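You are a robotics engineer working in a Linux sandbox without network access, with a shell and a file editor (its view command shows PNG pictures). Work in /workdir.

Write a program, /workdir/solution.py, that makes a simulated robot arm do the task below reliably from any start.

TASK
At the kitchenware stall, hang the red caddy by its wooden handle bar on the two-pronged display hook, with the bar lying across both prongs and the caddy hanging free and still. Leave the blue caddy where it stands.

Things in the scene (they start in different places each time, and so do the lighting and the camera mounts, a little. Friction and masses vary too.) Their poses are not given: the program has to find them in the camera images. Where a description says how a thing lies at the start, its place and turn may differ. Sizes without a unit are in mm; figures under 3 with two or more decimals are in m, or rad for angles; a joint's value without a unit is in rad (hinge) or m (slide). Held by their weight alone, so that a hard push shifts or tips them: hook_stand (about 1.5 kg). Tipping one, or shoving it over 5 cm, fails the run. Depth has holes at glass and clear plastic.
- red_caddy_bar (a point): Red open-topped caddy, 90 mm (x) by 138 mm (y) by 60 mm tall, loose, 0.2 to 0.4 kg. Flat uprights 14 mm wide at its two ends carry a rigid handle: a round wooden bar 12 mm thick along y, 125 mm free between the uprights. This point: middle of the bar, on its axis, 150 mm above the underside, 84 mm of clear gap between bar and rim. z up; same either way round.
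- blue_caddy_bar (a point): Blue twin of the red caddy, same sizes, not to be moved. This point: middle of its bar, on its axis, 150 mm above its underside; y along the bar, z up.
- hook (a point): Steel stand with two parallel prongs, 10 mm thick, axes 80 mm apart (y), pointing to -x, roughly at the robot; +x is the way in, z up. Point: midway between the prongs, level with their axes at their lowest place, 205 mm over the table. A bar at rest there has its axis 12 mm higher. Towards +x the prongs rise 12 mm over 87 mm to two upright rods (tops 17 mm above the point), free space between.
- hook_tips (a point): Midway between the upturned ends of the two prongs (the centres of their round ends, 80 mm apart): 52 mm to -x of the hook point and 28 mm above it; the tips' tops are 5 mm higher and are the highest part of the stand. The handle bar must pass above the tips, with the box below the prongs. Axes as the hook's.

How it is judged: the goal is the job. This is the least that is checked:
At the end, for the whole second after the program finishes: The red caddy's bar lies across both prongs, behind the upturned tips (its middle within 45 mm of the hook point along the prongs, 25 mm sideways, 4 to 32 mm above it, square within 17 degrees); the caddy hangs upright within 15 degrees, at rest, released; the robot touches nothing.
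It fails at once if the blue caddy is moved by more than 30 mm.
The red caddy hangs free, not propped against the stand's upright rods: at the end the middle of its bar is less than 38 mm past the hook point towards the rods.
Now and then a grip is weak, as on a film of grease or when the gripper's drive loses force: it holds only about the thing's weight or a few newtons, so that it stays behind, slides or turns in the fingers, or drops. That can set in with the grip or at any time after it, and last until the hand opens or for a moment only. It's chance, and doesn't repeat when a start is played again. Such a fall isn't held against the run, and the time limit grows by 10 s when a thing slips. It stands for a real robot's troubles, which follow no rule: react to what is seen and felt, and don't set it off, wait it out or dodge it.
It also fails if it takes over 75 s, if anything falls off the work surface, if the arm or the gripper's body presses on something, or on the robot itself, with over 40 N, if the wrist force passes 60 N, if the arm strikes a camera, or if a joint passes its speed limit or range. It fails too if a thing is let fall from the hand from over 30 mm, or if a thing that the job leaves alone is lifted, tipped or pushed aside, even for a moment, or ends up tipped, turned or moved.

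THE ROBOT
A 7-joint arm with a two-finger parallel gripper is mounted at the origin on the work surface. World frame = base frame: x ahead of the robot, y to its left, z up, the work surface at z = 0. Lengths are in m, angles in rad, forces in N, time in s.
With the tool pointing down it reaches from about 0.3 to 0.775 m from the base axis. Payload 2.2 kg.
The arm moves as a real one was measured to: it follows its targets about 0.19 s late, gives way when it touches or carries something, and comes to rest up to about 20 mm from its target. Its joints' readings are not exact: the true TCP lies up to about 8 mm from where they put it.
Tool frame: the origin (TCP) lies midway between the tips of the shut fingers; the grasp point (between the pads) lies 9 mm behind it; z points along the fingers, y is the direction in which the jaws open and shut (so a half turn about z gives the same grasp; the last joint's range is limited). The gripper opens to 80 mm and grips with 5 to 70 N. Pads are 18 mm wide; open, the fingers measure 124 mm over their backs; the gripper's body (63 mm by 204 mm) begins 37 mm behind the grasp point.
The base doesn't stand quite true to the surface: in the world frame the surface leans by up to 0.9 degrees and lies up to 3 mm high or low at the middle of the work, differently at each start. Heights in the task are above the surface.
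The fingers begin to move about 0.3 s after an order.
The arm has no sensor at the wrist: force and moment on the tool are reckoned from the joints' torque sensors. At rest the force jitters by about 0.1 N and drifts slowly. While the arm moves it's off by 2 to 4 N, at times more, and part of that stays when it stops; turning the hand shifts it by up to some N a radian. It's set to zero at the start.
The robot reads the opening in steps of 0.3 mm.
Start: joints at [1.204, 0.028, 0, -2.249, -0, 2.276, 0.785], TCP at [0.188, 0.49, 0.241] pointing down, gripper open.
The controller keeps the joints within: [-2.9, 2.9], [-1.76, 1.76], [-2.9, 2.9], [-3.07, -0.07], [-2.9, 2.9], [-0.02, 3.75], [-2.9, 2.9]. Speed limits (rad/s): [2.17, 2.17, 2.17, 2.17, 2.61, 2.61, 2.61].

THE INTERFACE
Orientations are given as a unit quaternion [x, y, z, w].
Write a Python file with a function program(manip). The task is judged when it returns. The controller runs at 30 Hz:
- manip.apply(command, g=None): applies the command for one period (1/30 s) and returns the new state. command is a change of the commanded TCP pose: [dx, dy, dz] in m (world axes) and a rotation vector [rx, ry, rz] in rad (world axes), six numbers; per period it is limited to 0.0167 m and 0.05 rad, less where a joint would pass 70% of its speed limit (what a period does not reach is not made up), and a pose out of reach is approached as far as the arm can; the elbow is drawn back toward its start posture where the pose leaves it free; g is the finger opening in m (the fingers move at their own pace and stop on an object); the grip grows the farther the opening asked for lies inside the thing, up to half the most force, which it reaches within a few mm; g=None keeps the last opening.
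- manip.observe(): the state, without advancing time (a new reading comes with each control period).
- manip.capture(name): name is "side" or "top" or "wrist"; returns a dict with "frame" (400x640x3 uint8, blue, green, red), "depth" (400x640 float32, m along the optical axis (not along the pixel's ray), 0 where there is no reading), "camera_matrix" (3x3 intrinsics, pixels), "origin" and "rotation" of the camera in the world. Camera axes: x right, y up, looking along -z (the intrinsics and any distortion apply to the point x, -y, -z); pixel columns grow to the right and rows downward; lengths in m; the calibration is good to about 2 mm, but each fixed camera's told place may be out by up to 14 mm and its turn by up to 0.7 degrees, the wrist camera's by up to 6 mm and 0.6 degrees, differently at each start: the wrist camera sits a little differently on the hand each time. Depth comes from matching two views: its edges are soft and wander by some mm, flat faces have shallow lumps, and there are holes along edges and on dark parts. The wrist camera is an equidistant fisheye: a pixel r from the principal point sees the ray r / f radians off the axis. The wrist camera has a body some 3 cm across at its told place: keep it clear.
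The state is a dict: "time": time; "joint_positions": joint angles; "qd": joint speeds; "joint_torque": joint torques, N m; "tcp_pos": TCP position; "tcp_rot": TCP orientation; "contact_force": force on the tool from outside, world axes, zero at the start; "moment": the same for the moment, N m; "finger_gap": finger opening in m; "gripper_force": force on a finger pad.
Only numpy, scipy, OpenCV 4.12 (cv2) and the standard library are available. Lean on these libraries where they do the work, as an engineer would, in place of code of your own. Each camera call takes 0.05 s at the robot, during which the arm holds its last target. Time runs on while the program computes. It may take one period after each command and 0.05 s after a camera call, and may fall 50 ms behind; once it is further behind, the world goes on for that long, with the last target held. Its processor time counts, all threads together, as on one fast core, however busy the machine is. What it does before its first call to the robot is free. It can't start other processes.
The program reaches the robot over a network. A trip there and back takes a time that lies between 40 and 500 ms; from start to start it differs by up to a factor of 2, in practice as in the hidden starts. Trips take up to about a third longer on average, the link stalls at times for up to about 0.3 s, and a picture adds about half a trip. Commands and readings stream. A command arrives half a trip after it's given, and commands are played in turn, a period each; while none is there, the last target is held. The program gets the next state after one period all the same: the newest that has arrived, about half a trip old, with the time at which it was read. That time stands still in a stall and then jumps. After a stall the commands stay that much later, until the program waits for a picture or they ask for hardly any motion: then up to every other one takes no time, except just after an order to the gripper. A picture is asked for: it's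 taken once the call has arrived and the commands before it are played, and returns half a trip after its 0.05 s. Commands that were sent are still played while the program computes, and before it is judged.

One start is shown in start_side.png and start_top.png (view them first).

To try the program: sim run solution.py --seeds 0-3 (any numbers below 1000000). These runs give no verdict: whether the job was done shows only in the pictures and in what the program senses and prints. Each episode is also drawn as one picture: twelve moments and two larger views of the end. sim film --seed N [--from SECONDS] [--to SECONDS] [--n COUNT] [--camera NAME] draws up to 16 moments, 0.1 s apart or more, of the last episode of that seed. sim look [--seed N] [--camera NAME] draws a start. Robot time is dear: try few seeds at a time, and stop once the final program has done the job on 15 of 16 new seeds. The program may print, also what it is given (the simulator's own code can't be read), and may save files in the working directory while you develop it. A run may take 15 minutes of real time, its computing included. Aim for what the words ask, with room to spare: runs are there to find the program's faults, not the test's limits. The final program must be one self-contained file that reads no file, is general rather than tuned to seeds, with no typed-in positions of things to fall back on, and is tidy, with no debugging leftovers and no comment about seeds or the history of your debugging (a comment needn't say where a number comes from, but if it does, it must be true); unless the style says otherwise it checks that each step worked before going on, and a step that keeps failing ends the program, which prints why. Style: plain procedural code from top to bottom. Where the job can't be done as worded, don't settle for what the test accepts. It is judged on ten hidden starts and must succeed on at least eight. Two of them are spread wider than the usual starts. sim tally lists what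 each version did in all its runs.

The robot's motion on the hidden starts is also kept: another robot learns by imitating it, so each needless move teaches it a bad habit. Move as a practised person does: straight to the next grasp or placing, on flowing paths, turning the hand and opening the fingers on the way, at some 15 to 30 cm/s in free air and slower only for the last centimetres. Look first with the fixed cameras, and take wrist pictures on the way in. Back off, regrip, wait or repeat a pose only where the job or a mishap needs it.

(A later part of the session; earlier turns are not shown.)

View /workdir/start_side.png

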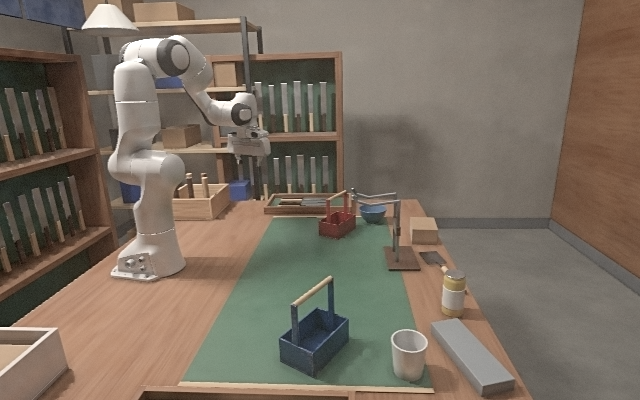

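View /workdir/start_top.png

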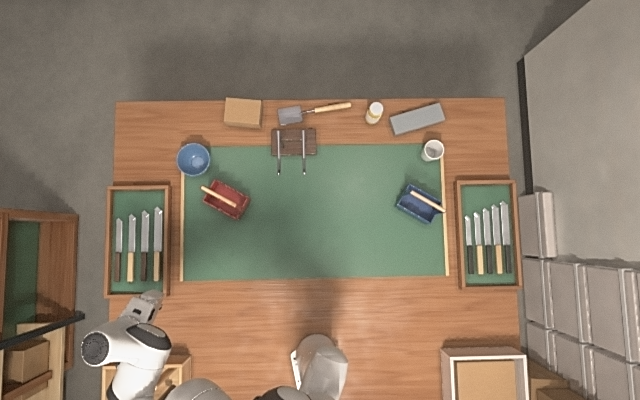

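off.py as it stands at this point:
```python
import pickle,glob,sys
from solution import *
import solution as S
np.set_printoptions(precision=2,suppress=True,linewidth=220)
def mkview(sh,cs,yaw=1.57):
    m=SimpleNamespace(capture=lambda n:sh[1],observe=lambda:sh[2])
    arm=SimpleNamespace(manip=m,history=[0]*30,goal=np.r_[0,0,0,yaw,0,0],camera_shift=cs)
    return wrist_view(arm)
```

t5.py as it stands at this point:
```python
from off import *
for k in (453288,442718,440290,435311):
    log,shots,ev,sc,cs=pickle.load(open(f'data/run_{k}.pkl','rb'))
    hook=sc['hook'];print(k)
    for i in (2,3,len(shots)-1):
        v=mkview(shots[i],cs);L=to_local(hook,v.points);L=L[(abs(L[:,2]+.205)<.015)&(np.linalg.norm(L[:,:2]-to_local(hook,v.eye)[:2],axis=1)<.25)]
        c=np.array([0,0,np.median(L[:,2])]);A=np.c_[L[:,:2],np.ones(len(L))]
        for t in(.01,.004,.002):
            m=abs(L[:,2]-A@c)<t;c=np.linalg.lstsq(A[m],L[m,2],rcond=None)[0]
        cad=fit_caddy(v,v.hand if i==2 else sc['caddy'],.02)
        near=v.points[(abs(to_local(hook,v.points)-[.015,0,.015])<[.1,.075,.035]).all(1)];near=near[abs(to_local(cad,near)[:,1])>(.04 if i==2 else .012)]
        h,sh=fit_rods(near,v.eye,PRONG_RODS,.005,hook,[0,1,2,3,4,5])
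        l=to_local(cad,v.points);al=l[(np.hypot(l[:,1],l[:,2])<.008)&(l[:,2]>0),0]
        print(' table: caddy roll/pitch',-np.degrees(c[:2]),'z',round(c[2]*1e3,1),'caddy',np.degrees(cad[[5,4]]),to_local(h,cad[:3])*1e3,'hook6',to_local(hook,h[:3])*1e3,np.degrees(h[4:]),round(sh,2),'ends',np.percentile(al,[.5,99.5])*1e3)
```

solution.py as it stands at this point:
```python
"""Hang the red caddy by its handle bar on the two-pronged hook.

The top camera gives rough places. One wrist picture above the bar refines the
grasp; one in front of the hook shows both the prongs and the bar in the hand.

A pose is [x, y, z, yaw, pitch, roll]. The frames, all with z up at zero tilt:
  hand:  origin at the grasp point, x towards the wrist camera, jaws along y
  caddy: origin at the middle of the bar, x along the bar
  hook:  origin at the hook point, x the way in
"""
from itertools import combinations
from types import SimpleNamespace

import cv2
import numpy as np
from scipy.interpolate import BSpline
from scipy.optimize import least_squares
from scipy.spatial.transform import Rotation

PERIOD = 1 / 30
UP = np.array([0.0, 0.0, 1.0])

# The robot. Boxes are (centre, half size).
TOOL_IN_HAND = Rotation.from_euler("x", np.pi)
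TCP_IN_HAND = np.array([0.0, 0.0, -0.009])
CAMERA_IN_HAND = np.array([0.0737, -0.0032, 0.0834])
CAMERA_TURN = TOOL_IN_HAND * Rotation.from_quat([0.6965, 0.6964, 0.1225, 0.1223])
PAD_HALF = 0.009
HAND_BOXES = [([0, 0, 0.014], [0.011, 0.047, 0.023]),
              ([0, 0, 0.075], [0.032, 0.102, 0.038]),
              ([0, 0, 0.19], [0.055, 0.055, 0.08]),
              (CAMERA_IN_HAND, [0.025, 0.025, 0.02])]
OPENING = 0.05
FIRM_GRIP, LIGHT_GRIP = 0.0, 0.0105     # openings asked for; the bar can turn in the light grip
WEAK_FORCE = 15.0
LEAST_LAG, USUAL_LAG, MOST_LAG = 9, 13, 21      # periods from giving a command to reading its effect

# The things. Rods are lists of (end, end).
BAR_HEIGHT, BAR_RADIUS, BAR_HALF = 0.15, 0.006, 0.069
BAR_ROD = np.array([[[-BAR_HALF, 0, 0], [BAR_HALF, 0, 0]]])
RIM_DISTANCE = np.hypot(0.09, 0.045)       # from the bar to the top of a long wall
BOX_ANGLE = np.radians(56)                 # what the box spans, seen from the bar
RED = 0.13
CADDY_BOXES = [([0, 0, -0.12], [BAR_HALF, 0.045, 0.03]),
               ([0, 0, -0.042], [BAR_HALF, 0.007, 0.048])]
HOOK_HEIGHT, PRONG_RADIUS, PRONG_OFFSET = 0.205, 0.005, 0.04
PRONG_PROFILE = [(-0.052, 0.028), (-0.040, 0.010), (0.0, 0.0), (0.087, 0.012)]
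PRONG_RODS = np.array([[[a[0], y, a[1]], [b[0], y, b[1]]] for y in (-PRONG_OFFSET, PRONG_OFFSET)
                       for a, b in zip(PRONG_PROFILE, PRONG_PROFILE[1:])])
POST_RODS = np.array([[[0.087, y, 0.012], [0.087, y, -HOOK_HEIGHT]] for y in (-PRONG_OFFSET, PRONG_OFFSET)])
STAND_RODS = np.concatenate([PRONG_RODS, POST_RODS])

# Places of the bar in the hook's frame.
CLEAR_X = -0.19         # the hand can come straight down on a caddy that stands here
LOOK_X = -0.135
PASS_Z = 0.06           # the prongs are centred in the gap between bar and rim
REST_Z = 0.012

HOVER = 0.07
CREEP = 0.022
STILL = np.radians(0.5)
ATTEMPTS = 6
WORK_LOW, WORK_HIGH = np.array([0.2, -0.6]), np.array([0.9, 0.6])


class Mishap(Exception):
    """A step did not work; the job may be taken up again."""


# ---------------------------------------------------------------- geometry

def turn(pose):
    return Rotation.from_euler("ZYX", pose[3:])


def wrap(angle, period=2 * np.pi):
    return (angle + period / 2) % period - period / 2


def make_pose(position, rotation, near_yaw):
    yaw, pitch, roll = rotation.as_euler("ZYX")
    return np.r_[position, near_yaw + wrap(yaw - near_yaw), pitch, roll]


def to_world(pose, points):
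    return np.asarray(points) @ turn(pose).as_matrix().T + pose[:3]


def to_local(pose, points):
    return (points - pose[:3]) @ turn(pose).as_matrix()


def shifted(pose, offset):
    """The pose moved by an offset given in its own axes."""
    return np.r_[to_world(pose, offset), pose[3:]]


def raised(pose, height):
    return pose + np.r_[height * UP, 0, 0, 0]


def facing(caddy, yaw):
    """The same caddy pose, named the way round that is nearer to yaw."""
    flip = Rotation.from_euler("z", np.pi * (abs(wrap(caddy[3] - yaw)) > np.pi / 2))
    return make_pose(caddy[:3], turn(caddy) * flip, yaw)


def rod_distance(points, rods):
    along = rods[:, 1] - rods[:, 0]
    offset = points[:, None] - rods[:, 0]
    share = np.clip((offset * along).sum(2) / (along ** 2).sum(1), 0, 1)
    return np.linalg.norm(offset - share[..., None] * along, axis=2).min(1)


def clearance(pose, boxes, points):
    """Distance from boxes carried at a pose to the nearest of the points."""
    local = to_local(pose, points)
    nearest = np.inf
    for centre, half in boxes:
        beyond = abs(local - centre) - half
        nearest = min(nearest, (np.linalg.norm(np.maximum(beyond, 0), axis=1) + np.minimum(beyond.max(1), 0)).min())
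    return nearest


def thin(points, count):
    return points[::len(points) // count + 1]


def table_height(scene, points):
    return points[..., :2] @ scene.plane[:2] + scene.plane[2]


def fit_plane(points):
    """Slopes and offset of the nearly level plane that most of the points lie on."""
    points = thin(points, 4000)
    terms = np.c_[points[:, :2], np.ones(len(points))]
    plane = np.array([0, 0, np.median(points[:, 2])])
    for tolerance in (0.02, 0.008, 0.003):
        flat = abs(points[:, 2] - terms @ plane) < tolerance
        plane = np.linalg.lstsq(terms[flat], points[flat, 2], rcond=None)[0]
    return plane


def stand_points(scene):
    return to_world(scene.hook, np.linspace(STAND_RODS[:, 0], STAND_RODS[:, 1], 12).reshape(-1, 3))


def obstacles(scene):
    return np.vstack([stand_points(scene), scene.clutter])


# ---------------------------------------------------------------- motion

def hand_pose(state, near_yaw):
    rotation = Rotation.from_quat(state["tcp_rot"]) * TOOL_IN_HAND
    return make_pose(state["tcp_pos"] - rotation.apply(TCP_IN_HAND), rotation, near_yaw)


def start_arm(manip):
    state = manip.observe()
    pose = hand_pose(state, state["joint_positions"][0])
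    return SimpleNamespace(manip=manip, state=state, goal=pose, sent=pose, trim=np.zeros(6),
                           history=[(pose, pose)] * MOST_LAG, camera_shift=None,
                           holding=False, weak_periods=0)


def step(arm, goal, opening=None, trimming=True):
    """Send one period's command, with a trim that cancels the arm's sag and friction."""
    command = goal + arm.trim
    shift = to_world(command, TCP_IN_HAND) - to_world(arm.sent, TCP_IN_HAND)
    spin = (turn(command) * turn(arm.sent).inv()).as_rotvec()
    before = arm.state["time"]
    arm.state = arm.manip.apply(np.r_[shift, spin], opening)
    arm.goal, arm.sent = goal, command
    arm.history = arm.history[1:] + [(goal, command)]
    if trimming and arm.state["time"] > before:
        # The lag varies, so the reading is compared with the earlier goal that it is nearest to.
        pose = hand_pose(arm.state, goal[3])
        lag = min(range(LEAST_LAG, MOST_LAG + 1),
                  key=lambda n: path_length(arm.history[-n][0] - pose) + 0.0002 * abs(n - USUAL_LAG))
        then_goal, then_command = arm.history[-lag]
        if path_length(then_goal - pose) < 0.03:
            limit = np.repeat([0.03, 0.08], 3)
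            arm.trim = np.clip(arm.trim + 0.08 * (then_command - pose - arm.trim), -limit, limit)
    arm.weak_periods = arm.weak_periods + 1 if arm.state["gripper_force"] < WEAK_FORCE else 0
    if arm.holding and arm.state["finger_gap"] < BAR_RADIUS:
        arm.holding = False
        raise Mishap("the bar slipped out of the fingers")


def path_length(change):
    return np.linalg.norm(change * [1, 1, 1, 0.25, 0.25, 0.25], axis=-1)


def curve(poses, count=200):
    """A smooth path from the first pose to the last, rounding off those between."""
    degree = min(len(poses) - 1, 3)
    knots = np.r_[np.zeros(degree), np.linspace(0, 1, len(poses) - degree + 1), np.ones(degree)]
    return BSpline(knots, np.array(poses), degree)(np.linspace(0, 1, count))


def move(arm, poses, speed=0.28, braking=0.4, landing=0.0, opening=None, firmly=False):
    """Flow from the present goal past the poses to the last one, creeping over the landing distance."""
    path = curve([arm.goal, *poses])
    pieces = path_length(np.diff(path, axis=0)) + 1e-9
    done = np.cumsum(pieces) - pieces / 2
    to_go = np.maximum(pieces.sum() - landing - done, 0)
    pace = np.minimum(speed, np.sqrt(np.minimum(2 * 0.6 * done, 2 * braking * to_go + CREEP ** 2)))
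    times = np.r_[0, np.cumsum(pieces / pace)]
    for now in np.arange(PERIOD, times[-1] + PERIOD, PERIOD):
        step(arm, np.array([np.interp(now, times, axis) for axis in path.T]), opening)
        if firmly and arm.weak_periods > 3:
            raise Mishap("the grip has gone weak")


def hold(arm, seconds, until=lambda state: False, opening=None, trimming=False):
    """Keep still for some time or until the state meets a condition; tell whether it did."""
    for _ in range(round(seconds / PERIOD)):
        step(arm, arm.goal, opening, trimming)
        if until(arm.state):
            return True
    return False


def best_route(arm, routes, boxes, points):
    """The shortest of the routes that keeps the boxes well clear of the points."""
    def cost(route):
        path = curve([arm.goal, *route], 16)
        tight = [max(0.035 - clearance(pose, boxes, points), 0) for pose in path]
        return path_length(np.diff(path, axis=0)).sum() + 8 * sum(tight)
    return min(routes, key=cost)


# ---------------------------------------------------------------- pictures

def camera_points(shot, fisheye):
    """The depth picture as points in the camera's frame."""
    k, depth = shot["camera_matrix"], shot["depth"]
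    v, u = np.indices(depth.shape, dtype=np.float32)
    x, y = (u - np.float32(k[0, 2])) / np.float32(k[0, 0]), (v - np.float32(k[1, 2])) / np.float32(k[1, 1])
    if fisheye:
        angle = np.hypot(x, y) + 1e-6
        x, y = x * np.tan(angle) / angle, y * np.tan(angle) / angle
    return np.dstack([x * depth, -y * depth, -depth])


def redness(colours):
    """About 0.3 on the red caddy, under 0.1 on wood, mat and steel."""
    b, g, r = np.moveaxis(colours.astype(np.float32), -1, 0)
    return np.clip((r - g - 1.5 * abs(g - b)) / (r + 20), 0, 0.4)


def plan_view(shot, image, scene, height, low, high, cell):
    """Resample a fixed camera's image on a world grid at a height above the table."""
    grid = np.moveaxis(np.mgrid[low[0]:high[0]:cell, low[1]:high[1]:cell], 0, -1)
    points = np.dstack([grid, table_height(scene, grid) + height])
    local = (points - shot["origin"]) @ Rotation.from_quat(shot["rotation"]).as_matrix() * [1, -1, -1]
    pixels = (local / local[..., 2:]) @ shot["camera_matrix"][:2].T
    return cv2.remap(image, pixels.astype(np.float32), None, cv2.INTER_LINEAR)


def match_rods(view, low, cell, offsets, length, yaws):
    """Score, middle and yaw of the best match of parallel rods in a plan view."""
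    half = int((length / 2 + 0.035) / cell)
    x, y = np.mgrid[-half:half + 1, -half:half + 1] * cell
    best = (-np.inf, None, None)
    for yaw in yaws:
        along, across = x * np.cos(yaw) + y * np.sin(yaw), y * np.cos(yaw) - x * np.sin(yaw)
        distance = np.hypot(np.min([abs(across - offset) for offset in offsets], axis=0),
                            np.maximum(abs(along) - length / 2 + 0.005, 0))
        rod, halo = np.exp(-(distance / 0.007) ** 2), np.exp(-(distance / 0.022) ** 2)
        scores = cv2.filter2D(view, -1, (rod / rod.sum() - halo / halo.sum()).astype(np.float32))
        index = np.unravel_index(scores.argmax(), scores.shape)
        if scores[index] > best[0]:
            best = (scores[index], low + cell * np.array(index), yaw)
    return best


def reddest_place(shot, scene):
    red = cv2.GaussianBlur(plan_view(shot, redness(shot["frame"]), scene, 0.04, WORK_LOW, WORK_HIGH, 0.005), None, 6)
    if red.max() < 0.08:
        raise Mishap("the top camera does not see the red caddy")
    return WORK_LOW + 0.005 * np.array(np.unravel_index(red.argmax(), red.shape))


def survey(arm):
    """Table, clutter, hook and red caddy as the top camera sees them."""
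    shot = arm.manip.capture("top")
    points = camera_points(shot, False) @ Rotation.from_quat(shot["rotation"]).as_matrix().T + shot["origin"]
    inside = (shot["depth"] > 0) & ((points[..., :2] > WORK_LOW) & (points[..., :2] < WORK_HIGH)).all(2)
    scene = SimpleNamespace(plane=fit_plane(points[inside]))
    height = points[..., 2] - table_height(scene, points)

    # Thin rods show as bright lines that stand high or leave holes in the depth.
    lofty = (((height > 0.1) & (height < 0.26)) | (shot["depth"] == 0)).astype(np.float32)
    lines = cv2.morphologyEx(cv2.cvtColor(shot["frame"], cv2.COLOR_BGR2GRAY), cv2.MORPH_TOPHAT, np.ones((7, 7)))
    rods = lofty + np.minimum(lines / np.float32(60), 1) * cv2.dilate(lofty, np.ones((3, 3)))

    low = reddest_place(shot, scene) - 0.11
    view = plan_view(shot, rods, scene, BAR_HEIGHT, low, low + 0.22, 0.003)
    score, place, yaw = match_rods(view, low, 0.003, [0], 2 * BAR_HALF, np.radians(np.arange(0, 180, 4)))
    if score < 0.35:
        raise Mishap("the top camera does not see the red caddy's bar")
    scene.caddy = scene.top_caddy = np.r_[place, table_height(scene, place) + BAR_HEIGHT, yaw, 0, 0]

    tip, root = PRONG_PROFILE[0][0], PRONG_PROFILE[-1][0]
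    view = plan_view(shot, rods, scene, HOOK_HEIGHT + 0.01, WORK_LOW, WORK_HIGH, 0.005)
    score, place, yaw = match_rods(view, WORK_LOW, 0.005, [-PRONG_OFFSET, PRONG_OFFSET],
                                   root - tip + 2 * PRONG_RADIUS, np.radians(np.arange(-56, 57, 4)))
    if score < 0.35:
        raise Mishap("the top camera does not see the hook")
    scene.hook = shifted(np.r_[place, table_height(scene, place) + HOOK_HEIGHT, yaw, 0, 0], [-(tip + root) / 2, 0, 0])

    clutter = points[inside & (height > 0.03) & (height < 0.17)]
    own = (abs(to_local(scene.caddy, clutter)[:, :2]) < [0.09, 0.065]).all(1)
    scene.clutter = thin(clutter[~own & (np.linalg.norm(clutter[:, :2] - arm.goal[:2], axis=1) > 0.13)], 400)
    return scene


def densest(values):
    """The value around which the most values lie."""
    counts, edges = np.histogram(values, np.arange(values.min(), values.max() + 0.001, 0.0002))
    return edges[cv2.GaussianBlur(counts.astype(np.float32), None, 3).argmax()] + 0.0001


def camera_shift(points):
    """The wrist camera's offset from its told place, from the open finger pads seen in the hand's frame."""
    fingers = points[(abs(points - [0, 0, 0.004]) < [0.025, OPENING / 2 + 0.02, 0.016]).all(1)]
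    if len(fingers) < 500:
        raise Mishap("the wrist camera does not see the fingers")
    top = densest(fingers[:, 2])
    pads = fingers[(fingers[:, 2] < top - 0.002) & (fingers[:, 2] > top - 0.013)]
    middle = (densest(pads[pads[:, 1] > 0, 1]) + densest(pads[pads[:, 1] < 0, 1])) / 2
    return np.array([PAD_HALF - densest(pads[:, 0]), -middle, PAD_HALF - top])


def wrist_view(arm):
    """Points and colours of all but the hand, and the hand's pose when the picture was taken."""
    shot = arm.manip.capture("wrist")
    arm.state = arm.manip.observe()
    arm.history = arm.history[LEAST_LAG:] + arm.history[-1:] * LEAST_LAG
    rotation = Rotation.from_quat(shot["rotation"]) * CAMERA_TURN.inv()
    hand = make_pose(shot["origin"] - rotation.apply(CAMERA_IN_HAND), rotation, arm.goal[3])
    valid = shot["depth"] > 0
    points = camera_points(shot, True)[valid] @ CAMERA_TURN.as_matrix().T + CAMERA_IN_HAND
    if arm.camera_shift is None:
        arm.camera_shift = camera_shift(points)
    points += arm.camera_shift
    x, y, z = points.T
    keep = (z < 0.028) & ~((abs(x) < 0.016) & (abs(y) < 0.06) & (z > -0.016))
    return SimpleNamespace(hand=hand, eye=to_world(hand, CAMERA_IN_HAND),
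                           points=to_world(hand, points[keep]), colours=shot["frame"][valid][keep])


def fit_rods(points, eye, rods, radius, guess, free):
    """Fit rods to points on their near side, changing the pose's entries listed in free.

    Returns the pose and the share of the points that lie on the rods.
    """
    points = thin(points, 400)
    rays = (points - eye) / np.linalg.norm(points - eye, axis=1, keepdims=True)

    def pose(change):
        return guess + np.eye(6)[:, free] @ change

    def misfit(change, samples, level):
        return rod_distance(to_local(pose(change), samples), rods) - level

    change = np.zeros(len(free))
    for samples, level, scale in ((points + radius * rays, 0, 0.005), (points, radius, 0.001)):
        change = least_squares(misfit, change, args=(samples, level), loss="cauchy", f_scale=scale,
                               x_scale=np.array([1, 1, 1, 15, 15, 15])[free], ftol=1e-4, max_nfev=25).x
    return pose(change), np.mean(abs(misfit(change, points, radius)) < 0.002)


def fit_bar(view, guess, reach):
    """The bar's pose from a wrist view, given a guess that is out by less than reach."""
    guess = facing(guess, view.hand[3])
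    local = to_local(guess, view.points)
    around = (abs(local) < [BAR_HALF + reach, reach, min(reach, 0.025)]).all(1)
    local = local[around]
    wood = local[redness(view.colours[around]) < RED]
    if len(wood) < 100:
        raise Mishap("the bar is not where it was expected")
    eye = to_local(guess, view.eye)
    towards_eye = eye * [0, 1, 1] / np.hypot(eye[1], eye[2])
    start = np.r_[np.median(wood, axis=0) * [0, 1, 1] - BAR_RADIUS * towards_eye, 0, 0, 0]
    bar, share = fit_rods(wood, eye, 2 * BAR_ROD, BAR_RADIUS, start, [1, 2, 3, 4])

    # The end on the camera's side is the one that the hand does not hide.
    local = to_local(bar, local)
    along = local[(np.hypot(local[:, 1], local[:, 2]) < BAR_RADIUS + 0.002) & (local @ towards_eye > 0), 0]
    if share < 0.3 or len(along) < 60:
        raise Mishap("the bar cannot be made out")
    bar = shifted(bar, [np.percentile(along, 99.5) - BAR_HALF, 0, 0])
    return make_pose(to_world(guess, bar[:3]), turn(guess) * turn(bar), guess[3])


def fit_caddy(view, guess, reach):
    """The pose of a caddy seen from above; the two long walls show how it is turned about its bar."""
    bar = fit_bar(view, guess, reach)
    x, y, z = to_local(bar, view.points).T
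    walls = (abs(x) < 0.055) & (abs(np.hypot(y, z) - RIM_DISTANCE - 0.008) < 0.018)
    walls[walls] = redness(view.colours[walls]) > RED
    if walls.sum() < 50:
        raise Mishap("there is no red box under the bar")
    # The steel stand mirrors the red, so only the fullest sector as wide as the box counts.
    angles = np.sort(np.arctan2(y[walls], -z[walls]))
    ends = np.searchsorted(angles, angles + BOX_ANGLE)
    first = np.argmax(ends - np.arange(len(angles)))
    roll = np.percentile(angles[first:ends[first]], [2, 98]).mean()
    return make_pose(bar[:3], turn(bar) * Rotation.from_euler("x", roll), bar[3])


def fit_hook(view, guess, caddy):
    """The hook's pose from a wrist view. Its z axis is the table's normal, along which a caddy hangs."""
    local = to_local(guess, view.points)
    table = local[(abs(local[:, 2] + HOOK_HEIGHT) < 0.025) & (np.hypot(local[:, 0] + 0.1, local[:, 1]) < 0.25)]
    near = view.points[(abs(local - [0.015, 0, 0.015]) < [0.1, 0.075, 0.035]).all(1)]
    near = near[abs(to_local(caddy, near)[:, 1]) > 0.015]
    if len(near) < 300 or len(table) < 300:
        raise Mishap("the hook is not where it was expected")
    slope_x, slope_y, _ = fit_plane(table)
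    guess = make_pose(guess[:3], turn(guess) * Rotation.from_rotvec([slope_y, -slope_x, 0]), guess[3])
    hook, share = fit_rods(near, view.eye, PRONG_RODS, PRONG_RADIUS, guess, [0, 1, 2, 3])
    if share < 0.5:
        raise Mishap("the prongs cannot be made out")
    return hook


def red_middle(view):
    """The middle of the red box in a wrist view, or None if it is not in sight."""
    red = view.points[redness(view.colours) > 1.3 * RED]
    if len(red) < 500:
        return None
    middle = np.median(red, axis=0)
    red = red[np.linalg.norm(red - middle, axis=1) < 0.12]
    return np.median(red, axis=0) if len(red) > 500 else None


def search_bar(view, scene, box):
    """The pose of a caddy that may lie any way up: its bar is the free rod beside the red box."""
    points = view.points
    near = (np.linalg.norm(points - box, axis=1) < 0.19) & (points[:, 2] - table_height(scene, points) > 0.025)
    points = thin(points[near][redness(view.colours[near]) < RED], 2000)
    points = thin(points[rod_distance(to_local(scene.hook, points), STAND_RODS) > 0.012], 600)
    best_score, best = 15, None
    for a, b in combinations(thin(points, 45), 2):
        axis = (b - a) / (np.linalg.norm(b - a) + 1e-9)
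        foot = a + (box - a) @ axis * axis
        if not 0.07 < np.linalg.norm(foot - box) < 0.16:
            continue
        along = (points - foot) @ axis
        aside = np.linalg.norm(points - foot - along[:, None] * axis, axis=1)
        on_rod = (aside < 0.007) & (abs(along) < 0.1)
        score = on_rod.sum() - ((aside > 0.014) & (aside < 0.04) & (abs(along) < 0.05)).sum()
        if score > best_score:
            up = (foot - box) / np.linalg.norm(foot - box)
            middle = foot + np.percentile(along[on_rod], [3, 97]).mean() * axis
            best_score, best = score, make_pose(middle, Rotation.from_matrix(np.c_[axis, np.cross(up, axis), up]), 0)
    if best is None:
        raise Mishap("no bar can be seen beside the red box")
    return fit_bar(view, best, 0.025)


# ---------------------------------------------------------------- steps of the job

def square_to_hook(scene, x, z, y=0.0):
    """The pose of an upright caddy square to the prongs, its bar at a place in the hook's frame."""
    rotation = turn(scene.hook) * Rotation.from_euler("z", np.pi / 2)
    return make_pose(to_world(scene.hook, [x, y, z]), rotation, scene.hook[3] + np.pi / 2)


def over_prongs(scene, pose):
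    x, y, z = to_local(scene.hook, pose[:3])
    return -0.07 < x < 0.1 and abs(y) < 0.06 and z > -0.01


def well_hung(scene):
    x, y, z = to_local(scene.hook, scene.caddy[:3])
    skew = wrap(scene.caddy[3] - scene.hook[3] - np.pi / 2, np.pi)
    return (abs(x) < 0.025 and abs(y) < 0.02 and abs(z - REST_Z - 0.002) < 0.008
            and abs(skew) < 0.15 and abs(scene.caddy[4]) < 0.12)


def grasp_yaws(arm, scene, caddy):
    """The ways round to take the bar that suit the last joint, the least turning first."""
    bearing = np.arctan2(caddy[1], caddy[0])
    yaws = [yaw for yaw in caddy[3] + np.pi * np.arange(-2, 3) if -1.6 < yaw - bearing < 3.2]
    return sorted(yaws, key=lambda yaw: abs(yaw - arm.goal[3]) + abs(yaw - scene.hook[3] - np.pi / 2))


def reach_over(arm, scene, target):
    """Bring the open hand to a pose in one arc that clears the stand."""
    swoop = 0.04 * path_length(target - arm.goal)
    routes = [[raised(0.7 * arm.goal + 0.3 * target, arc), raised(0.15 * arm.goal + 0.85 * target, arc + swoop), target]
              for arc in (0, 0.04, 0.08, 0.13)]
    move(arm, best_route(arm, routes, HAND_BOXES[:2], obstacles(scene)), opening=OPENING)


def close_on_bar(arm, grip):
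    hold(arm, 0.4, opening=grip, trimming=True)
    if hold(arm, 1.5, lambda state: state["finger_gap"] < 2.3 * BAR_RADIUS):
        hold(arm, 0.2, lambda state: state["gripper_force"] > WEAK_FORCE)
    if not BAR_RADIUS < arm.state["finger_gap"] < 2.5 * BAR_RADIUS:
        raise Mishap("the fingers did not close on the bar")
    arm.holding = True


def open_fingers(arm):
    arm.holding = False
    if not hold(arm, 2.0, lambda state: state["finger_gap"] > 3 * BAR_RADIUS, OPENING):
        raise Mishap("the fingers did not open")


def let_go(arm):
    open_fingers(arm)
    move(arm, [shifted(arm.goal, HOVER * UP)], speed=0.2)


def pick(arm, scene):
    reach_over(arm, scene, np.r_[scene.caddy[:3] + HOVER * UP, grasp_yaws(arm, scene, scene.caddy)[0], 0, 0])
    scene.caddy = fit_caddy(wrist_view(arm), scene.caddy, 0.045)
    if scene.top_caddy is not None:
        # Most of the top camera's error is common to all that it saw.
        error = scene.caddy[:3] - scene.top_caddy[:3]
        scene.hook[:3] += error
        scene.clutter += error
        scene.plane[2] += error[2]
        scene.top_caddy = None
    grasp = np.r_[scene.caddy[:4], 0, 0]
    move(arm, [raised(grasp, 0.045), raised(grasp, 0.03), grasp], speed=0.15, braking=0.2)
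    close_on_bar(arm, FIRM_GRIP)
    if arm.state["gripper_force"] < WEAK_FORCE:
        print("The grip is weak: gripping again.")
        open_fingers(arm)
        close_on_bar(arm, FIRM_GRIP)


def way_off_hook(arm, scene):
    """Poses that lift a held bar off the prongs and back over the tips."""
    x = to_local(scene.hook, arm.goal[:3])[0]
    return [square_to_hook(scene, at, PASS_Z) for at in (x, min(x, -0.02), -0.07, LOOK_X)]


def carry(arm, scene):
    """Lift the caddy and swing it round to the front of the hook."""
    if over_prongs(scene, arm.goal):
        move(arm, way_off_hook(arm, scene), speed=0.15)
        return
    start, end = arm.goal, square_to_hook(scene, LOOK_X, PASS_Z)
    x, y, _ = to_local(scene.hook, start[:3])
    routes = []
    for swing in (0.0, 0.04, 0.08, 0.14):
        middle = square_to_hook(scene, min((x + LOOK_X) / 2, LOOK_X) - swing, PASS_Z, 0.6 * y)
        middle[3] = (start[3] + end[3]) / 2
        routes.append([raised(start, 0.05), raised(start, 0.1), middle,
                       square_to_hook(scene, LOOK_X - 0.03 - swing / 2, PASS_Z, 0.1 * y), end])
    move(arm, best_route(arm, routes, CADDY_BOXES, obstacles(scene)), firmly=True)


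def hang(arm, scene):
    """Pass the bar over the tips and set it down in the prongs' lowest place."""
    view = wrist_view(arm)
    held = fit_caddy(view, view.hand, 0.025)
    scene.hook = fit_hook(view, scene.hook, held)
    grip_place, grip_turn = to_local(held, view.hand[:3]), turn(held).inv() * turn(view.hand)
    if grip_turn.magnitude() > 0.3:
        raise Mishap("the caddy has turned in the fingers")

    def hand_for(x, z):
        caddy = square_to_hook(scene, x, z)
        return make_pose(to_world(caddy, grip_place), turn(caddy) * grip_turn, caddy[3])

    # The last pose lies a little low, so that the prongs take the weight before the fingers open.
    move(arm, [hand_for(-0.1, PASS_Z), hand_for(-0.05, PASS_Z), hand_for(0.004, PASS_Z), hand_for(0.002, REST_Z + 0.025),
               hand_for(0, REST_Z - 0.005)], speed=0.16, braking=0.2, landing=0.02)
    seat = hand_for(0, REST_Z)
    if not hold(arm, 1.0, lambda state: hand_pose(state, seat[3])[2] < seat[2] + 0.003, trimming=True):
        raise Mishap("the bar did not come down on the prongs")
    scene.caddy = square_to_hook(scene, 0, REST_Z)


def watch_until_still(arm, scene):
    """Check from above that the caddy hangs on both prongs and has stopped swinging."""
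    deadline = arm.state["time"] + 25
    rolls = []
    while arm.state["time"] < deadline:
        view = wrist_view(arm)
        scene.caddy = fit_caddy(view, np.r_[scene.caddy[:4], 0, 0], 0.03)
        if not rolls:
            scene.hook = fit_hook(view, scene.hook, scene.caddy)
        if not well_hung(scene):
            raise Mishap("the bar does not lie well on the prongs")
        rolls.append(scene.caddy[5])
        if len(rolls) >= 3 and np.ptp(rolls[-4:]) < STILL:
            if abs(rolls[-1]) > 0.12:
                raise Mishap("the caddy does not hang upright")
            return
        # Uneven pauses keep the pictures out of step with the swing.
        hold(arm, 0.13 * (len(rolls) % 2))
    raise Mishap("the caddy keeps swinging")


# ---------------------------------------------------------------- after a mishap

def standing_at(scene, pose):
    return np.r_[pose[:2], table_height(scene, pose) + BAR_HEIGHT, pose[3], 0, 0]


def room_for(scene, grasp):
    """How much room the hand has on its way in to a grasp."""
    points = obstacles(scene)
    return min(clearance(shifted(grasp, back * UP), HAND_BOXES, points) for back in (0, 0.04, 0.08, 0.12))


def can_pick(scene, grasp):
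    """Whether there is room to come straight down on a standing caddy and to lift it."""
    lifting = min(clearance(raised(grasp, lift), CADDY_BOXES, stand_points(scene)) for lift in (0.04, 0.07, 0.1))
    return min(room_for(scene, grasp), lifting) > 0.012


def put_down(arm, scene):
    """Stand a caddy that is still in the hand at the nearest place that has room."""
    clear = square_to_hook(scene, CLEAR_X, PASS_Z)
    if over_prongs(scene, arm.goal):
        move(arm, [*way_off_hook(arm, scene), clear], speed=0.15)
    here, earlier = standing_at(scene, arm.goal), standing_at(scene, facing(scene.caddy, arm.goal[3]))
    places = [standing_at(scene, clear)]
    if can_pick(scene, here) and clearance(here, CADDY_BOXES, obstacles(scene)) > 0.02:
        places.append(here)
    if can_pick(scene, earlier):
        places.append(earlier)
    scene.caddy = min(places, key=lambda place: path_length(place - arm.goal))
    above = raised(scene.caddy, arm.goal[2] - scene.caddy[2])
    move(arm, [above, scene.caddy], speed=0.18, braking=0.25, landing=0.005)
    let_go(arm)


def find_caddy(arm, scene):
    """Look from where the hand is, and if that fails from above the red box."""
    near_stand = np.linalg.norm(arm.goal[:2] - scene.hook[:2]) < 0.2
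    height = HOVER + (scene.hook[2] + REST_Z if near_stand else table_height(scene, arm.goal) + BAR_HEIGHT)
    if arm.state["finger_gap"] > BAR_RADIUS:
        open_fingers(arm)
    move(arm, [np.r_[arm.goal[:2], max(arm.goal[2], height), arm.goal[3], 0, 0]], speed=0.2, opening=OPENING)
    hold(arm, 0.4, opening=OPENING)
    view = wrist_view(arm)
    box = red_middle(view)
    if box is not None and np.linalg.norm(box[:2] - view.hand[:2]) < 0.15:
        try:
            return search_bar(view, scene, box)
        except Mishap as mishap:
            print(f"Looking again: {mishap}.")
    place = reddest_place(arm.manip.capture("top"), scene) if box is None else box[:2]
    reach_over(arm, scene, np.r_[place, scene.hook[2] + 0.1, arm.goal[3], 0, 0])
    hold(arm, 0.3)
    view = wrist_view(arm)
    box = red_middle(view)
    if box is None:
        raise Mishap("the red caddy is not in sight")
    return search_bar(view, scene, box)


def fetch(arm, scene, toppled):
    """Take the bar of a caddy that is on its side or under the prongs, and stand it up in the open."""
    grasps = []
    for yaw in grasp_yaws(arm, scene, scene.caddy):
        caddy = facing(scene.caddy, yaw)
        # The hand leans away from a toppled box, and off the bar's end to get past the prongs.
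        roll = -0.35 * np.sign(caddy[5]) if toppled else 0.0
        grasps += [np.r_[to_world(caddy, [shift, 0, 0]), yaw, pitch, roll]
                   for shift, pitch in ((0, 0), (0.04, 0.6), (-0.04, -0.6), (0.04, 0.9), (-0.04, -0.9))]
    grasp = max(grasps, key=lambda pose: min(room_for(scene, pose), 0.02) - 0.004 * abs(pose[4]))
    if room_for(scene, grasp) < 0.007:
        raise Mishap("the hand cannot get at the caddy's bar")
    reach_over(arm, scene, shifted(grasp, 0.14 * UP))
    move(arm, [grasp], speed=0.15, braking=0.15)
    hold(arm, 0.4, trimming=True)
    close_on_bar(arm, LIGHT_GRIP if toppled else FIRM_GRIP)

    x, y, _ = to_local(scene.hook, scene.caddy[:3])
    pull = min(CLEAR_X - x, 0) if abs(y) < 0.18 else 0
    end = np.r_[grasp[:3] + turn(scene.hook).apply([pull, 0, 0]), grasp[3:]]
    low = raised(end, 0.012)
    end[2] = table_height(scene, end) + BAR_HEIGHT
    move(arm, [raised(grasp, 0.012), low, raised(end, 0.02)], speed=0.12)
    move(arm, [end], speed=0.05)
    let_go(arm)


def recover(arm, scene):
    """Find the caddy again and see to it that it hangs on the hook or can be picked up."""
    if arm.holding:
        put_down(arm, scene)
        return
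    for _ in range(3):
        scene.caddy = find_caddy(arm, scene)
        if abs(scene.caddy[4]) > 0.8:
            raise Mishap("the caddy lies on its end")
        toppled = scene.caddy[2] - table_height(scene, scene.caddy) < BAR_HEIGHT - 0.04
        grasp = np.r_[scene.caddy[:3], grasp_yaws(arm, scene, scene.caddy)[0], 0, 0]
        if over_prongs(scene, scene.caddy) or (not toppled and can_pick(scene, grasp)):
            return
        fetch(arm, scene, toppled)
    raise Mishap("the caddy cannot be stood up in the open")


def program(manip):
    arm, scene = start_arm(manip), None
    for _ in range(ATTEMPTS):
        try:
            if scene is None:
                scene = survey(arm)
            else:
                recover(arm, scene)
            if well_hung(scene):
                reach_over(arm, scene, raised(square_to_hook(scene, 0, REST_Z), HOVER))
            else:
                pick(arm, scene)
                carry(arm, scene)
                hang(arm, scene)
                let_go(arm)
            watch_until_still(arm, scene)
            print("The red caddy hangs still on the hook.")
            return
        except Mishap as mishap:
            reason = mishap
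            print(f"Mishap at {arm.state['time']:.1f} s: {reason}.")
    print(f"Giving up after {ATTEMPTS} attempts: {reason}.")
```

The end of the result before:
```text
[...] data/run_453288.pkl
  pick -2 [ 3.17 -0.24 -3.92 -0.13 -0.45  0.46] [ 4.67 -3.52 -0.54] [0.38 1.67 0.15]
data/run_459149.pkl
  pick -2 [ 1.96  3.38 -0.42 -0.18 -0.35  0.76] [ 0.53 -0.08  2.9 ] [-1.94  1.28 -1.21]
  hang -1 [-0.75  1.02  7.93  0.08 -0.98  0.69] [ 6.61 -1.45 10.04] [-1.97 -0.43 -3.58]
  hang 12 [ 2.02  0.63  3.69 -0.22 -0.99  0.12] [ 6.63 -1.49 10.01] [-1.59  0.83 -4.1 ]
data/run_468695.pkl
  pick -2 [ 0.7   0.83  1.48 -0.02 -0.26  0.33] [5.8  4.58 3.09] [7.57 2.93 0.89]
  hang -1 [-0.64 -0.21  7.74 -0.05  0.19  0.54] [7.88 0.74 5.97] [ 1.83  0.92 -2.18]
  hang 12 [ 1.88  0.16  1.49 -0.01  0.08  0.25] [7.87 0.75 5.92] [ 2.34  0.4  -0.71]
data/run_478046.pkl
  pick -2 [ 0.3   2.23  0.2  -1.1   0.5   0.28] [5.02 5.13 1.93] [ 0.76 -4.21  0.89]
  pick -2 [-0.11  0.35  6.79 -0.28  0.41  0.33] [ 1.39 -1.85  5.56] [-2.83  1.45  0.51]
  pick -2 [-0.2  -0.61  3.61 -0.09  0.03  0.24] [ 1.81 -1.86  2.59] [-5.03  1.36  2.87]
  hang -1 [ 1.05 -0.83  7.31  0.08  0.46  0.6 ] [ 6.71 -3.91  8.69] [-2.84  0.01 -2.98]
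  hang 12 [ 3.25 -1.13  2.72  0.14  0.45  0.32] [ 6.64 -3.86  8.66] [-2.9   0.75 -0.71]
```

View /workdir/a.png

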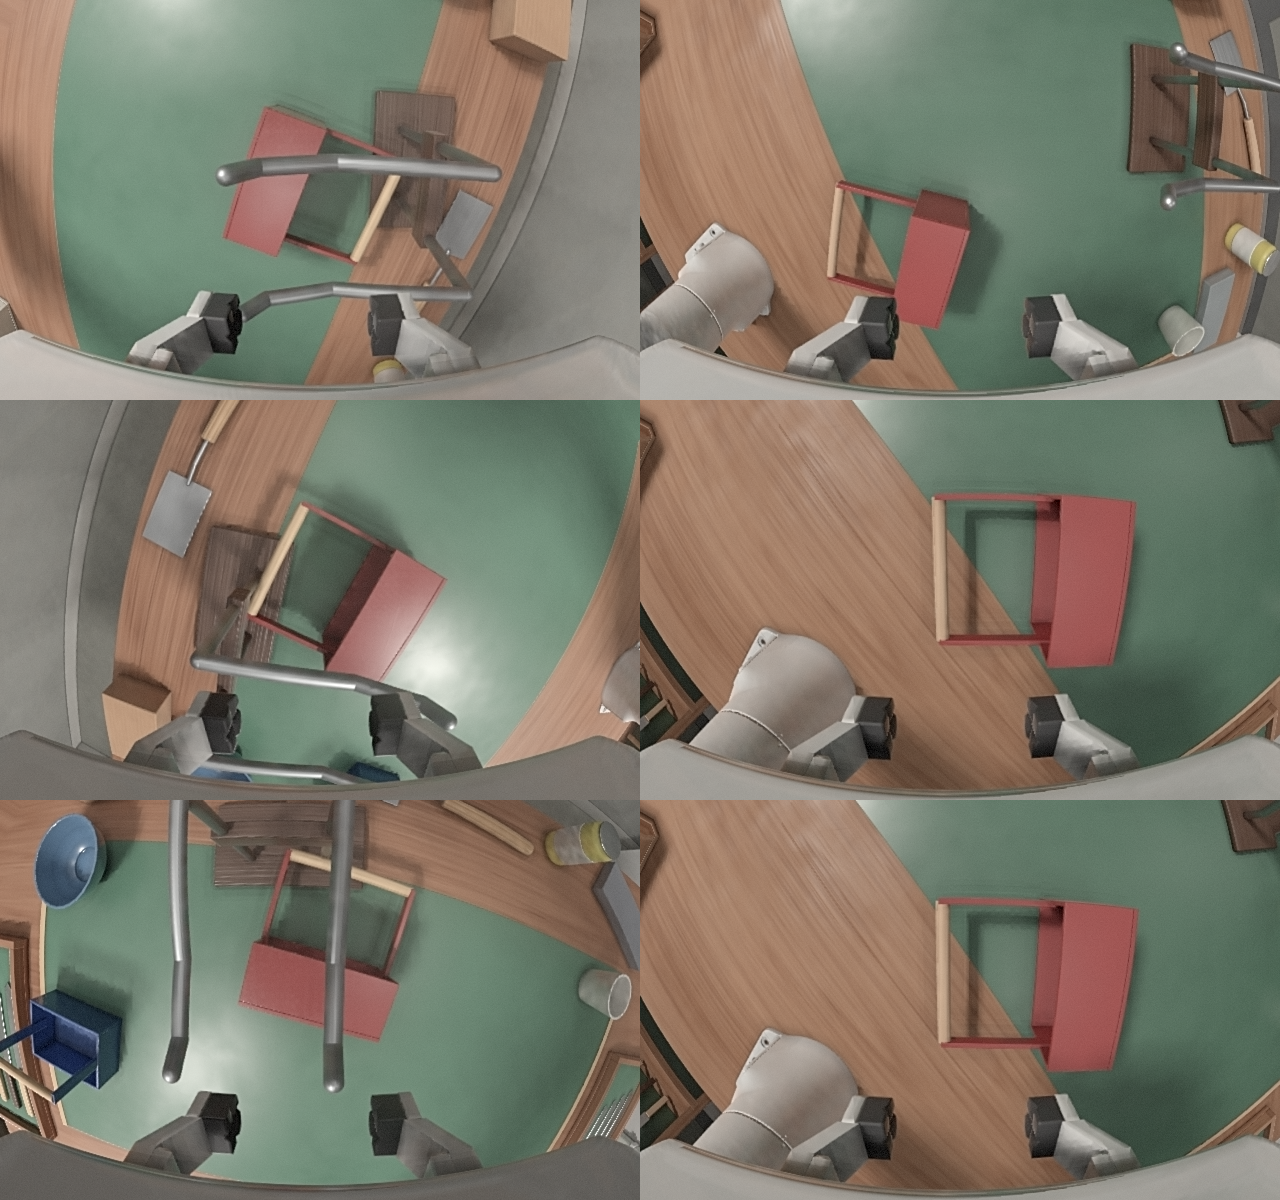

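```bash
cd /workdir; cat > ed.py <<'E'
s=open('solution.py').read()
def rep(a,b):
    global s
    assert s.count(a)==1,a
    s=s.replace(a,b)
def block(a,b,new):
    global s
    i=s.index(a);j=s.index(b,i);s=s[:i]+new+s[j:]
rep("FIRM_GRIP, LIGHT_GRIP = 0.0, 0.0105     # openings asked for; the bar can turn in the light grip\n","")
rep("WEAK_FORCE = 15.0\n","GRASP_DEPTH = 0.001     # the bar sits this far above the middle of the pads\nWEAK_FORCE = 15.0\nBUMP_FORCE = 20.0\n")
rep("STAND_RODS = np.concatenate([PRONG_RODS, POST_RODS])","CROSS_ROD = np.array([[[0.087, -0.05, -0.08], [0.087, 0.05, -0.08]]])\nSTAND_RODS = np.concatenate([PRONG_RODS, POST_RODS, CROSS_ROD])")
rep("opening=None, firmly=False):","opening=None, watch=None):")
rep('''        if firmly and arm.weak_periods > 3:
            raise Mishap("the grip has gone weak")
''','''        if watch:
            watch(arm)


def watch_grip(arm):
    if arm.weak_periods > 3:
        raise Mishap("the grip has gone weak")


def watch_bumps(arm):
    if np.linalg.norm(arm.state["contact_force"]) > BUMP_FORCE:
        raise Mishap("the hand has run into something")
''')
rep("firmly=True","watch=watch_grip")
rep('''    points = thin(points[near][redness(view.colours[near]) < RED], 2000)
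    points = thin(points[rod_distance(to_local(scene.hook, points), STAND_RODS) > 0.012], 600)
''','''    blue, green, red = view.colours[near].T.astype(float)
    wooden = (red > 1.05 * green) & (green > 1.08 * blue) & (redness(view.colours[near]) < RED)
    points = thin(points[near][wooden], 2000)
    points = thin(points[rod_distance(to_local(scene.hook, points), STAND_RODS) > 0.018], 600)
''')
rep("its bar is the free rod beside","its bar is the wooden rod beside")
block("def close_on_bar","def open_fingers",'''def close_on_bar(arm):
    """Close the fingers while the arm settles; grip once more if the hold is weak or shallow."""
    for _ in range(2):
        hold(arm, 0.6, opening=0.0, trimming=True)
        hold(arm, 1.2, lambda state: state["gripper_force"] > WEAK_FORCE or state["finger_gap"] < BAR_RADIUS)
        if not BAR_RADIUS < arm.state["finger_gap"] < 2.5 * BAR_RADIUS:
            raise Mishap("the fingers did not close on the bar")
        shortfall = to_local(arm.goal, hand_pose(arm.state, arm.goal[3])[:3])[2]
        if arm.state["gripper_force"] > WEAK_FORCE and shortfall < GRASP_DEPTH + 0.005:
            arm.holding = True
            return
        print("The grip is weak or shallow: letting go.")
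        open_fingers(arm)
    raise Mishap("the fingers do not get a firm hold")


''')
block("    grasp = np.r_[scene.caddy[:4], 0, 0]\n    move","def way_off_hook",'''    grasp = raised(np.r_[scene.caddy[:4], 0, 0], -GRASP_DEPTH)
    move(arm, [raised(grasp, 0.045), raised(grasp, 0.03), grasp], speed=0.15, braking=0.3, landing=0.006,
         watch=watch_bumps)
    close_on_bar(arm)


''')
block("    move(arm, [hand_for(-0.1","    scene.caddy = square_to_hook(scene, 0, REST_Z)",'''    move(arm, [hand_for(-0.1, PASS_Z), hand_for(-0.05, PASS_Z), hand_for(0.002, PASS_Z), hand_for(0, REST_Z + 0.025),
               hand_for(-0.001, REST_Z - 0.005)], speed=0.16, braking=0.2, landing=0.02, watch=watch_bumps)
    seat = hand_for(0, REST_Z)
    hold(arm, 0.5, lambda state: hand_pose(state, seat[3])[2] < seat[2] + 0.003, trimming=True)
    if hand_pose(arm.state, seat[3])[2] > seat[2] + 0.01:
        raise Mishap("the bar did not come down on the prongs")
''')
rep('''    if arm.state["finger_gap"] > BAR_RADIUS:
        open_fingers(arm)
    move(arm, [np.r_[arm.goal[:2], max(arm.goal[2], height), arm.goal[3], 0, 0]], speed=0.2, opening=OPENING)
''','''    if arm.state["finger_gap"] > BAR_RADIUS:
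        open_fingers(arm)
    back = shifted(arm.goal, max(height - arm.goal[2], 0) * UP)
    move(arm, [back, np.r_[back[:2], max(back[2], height), back[3], 0, 0]], speed=0.2, opening=OPENING)
''')
block("def room_for","def can_pick",'''def room_for(grasp, points):
    """How much room the hand has on its way in to a grasp."""
    return min(clearance(shifted(grasp, back * UP), HAND_BOXES, points) for back in (0, 0.04, 0.08, 0.12))


''')
rep("min(room_for(scene, grasp), lifting)","min(room_for(grasp, obstacles(scene)), lifting)")
block("def fetch","def recover",'''def awkward_grasp(arm, scene, toppled):
    """A grasp that leans away from a toppled box and, if the stand is in the way, out over the bar's end."""
    grid = np.mgrid[-0.16:0.16:0.016, -0.16:0.16:0.016].reshape(2, -1).T + scene.caddy[:2]
    points = np.vstack([obstacles(scene), np.c_[grid, table_height(scene, grid)]])
    options = []
    for yaw in grasp_yaws(arm, scene, scene.caddy):
        caddy = facing(scene.caddy, yaw)
        lean = 0.35 * np.sign(caddy[5]) if toppled else 0.0
        for slant in (0, 0.6, -0.6, 0.9, -0.9):
            place = to_world(caddy, [0.04 * np.sign(slant), 0, 0])
            grasp = make_pose(place, Rotation.from_euler("ZXY", [yaw, lean, slant]), yaw)
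            room = room_for(grasp, points)
            if room > 0.007:
                options.append((min(room, 0.015) - 0.006 * abs(slant), slant != 0, grasp))
    if not options:
        raise Mishap("the hand cannot get at the caddy's bar")
    return max(options, key=lambda option: option[0])[1:]


def fetch(arm, scene, toppled):
    """Pull a caddy out from under the prongs or, if it lies in the open, roll it back on its feet."""
    slanted, grasp = awkward_grasp(arm, scene, toppled)
    reach_over(arm, scene, shifted(grasp, 0.12 * UP))
    move(arm, [shifted(grasp, -GRASP_DEPTH * UP)], speed=0.15, braking=0.2, landing=0.012, watch=watch_bumps)
    close_on_bar(arm)

    x = to_local(scene.hook, scene.caddy[:3])[0]
    pulled = grasp + np.r_[turn(scene.hook).apply([min(CLEAR_X - x, -0.03), 0, 0]), 0, 0, 0]
    if slanted or not toppled:
        move(arm, [raised(grasp, 0.015), raised(pulled, 0.015), pulled], speed=0.12)
    else:
        # Rolled past its balance on its lower edge, the box comes upright by itself.
        side = np.sign(grasp[5])
        ends = [shifted(np.r_[grasp[:4], 0, 0], [0, side * shift, 0]) for shift in (-0.15, -0.07, 0, 0.07)]
        ends = [standing_at(scene, end) for end in ends + [pulled]]
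        ends = [end for end in ends if np.linalg.norm(end[:2]) > 0.3 and can_pick(scene, end)] or ends[-1:]
        ends = [end + [0, 0, 0.004, 0, 0, -side * 0.65] for end in ends]
        routes = [[raised(grasp, 0.05), raised((grasp + end) / 2, 0.06), end] for end in ends]
        move(arm, best_route(arm, routes, HAND_BOXES, obstacles(scene)), speed=0.16, braking=0.2, watch=watch_bumps)
    hold(arm, 0.2, trimming=True)
    let_go(arm)


''')
rep("    for _ in range(3):\n        scene.caddy = find_caddy","    for _ in range(4):\n        scene.caddy = find_caddy")
open('solution.py','w').write(s)
E
python3 ed.py; cat > t8.py <<'E'
from off import *
for k,idx in((442718,(3,4,5,7)),(453288,(2,3)),(440290,(3,4,5)),(435311,(3,)),(440432,(2,))):
    log,shots,ev,sc,cs=pickle.load(open(f'data/run_{k}.pkl','rb'));sc=SimpleNamespace(**sc)
    for i in idx:
        if shots[i][0]!='wrist':continue
        v=mkview(shots[i],cs);b=red_middle(v)
        try:
            c=sc.caddy=search_bar(v,sc,b);print(k,i,to_local(sc.hook,c[:3])*1e3,np.degrees(c[3:]))
            sl,g=awkward_grasp(SimpleNamespace(goal=v.hand),sc,c[2]<.1);print('   ',sl,g[:3],np.degrees(g[3:]),room_for(g,obstacles(sc))*1e3)
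        except Exception as e:print(k,i,b,repr(e))
v=mkview(shots[5],cs);L=to_local(sc.hook,v.points);L=L[(abs(L-[.087,0,-.08])<[.03,.025,.05]).all(1)];print(np.percentile(L,[3,50,97],axis=0)*1e3)
E
python3 t8.py
```

```text
442718 3 [  48.08  -80.16 -159.38] [ 85.21   1.6  109.19]
    True [ 0.76 -0.02  0.05] [ 72.01 -32.03  23.86] 45.866606402043146
442718 4 [  58.74  -51.55 -160.27] [ -94.8    -1.37 -109.93]
    True [0.77 0.01 0.05] [ 72.   -32.03  23.86] 18.797855443757413
442718 5 [  57.39  -53.03 -159.04] [ 85.58   1.54 109.46]
    True [0.76 0.01 0.05] [ 72.38 -32.03  23.86] 20.258280992747693
442718 7 [  56.73  -52.44 -158.81] [ 85.85   0.84 108.99]
    True [0.76 0.01 0.05] [ 72.65 -32.03  23.86] 19.9476770967529
453288 2 [-319.79 -134.28 -162.3 ] [  55.99    0.28 -111.41]
    False [0.25 0.01 0.05] [ 55.99   0.   -20.05] 224.47035795299263
453288 3 [-322.67 -128.37 -161.84] [  56.64    0.57 -109.7 ]
    False [0.25 0.01 0.05] [ 56.64   0.   -20.05] 224.6745448846221
440290 3 [-282.46   42.48 -163.14] [  52.89    0.14 -110.61]
    False [ 0.26 -0.03  0.04] [ 52.89   0.   -20.05] 170.60603047358677
440290 4 [-283.13   43.88 -159.18] [  52.14    0.22 -110.3 ]
    False [ 0.26 -0.03  0.04] [ 52.14   0.   -20.05] 170.0021734202246
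440290 5 [-283.86   49.45 -156.97] [  52.49   -0.22 -111.01]
    False [ 0.26 -0.02  0.05] [ 52.49   0.   -20.05] 170.41653835295924
435311 3 [ 0.16  8.63 10.9 ] [93.94  1.51  7.3 ]
    False [ 0.64 -0.09  0.22] [93.94  0.    0.  ] 20.098562083005667
440432 2 [   8.21 -307.03  -62.25] [150.35   0.69   2.45]
    False [ 0.59 -0.32  0.16] [150.35   0.     0.  ] 138.37273576877294
[[  77.93  -23.86 -101.1 ]
 [  81.35   -5.08  -71.06]
 [  93.46   15.98  -60.05]]
```

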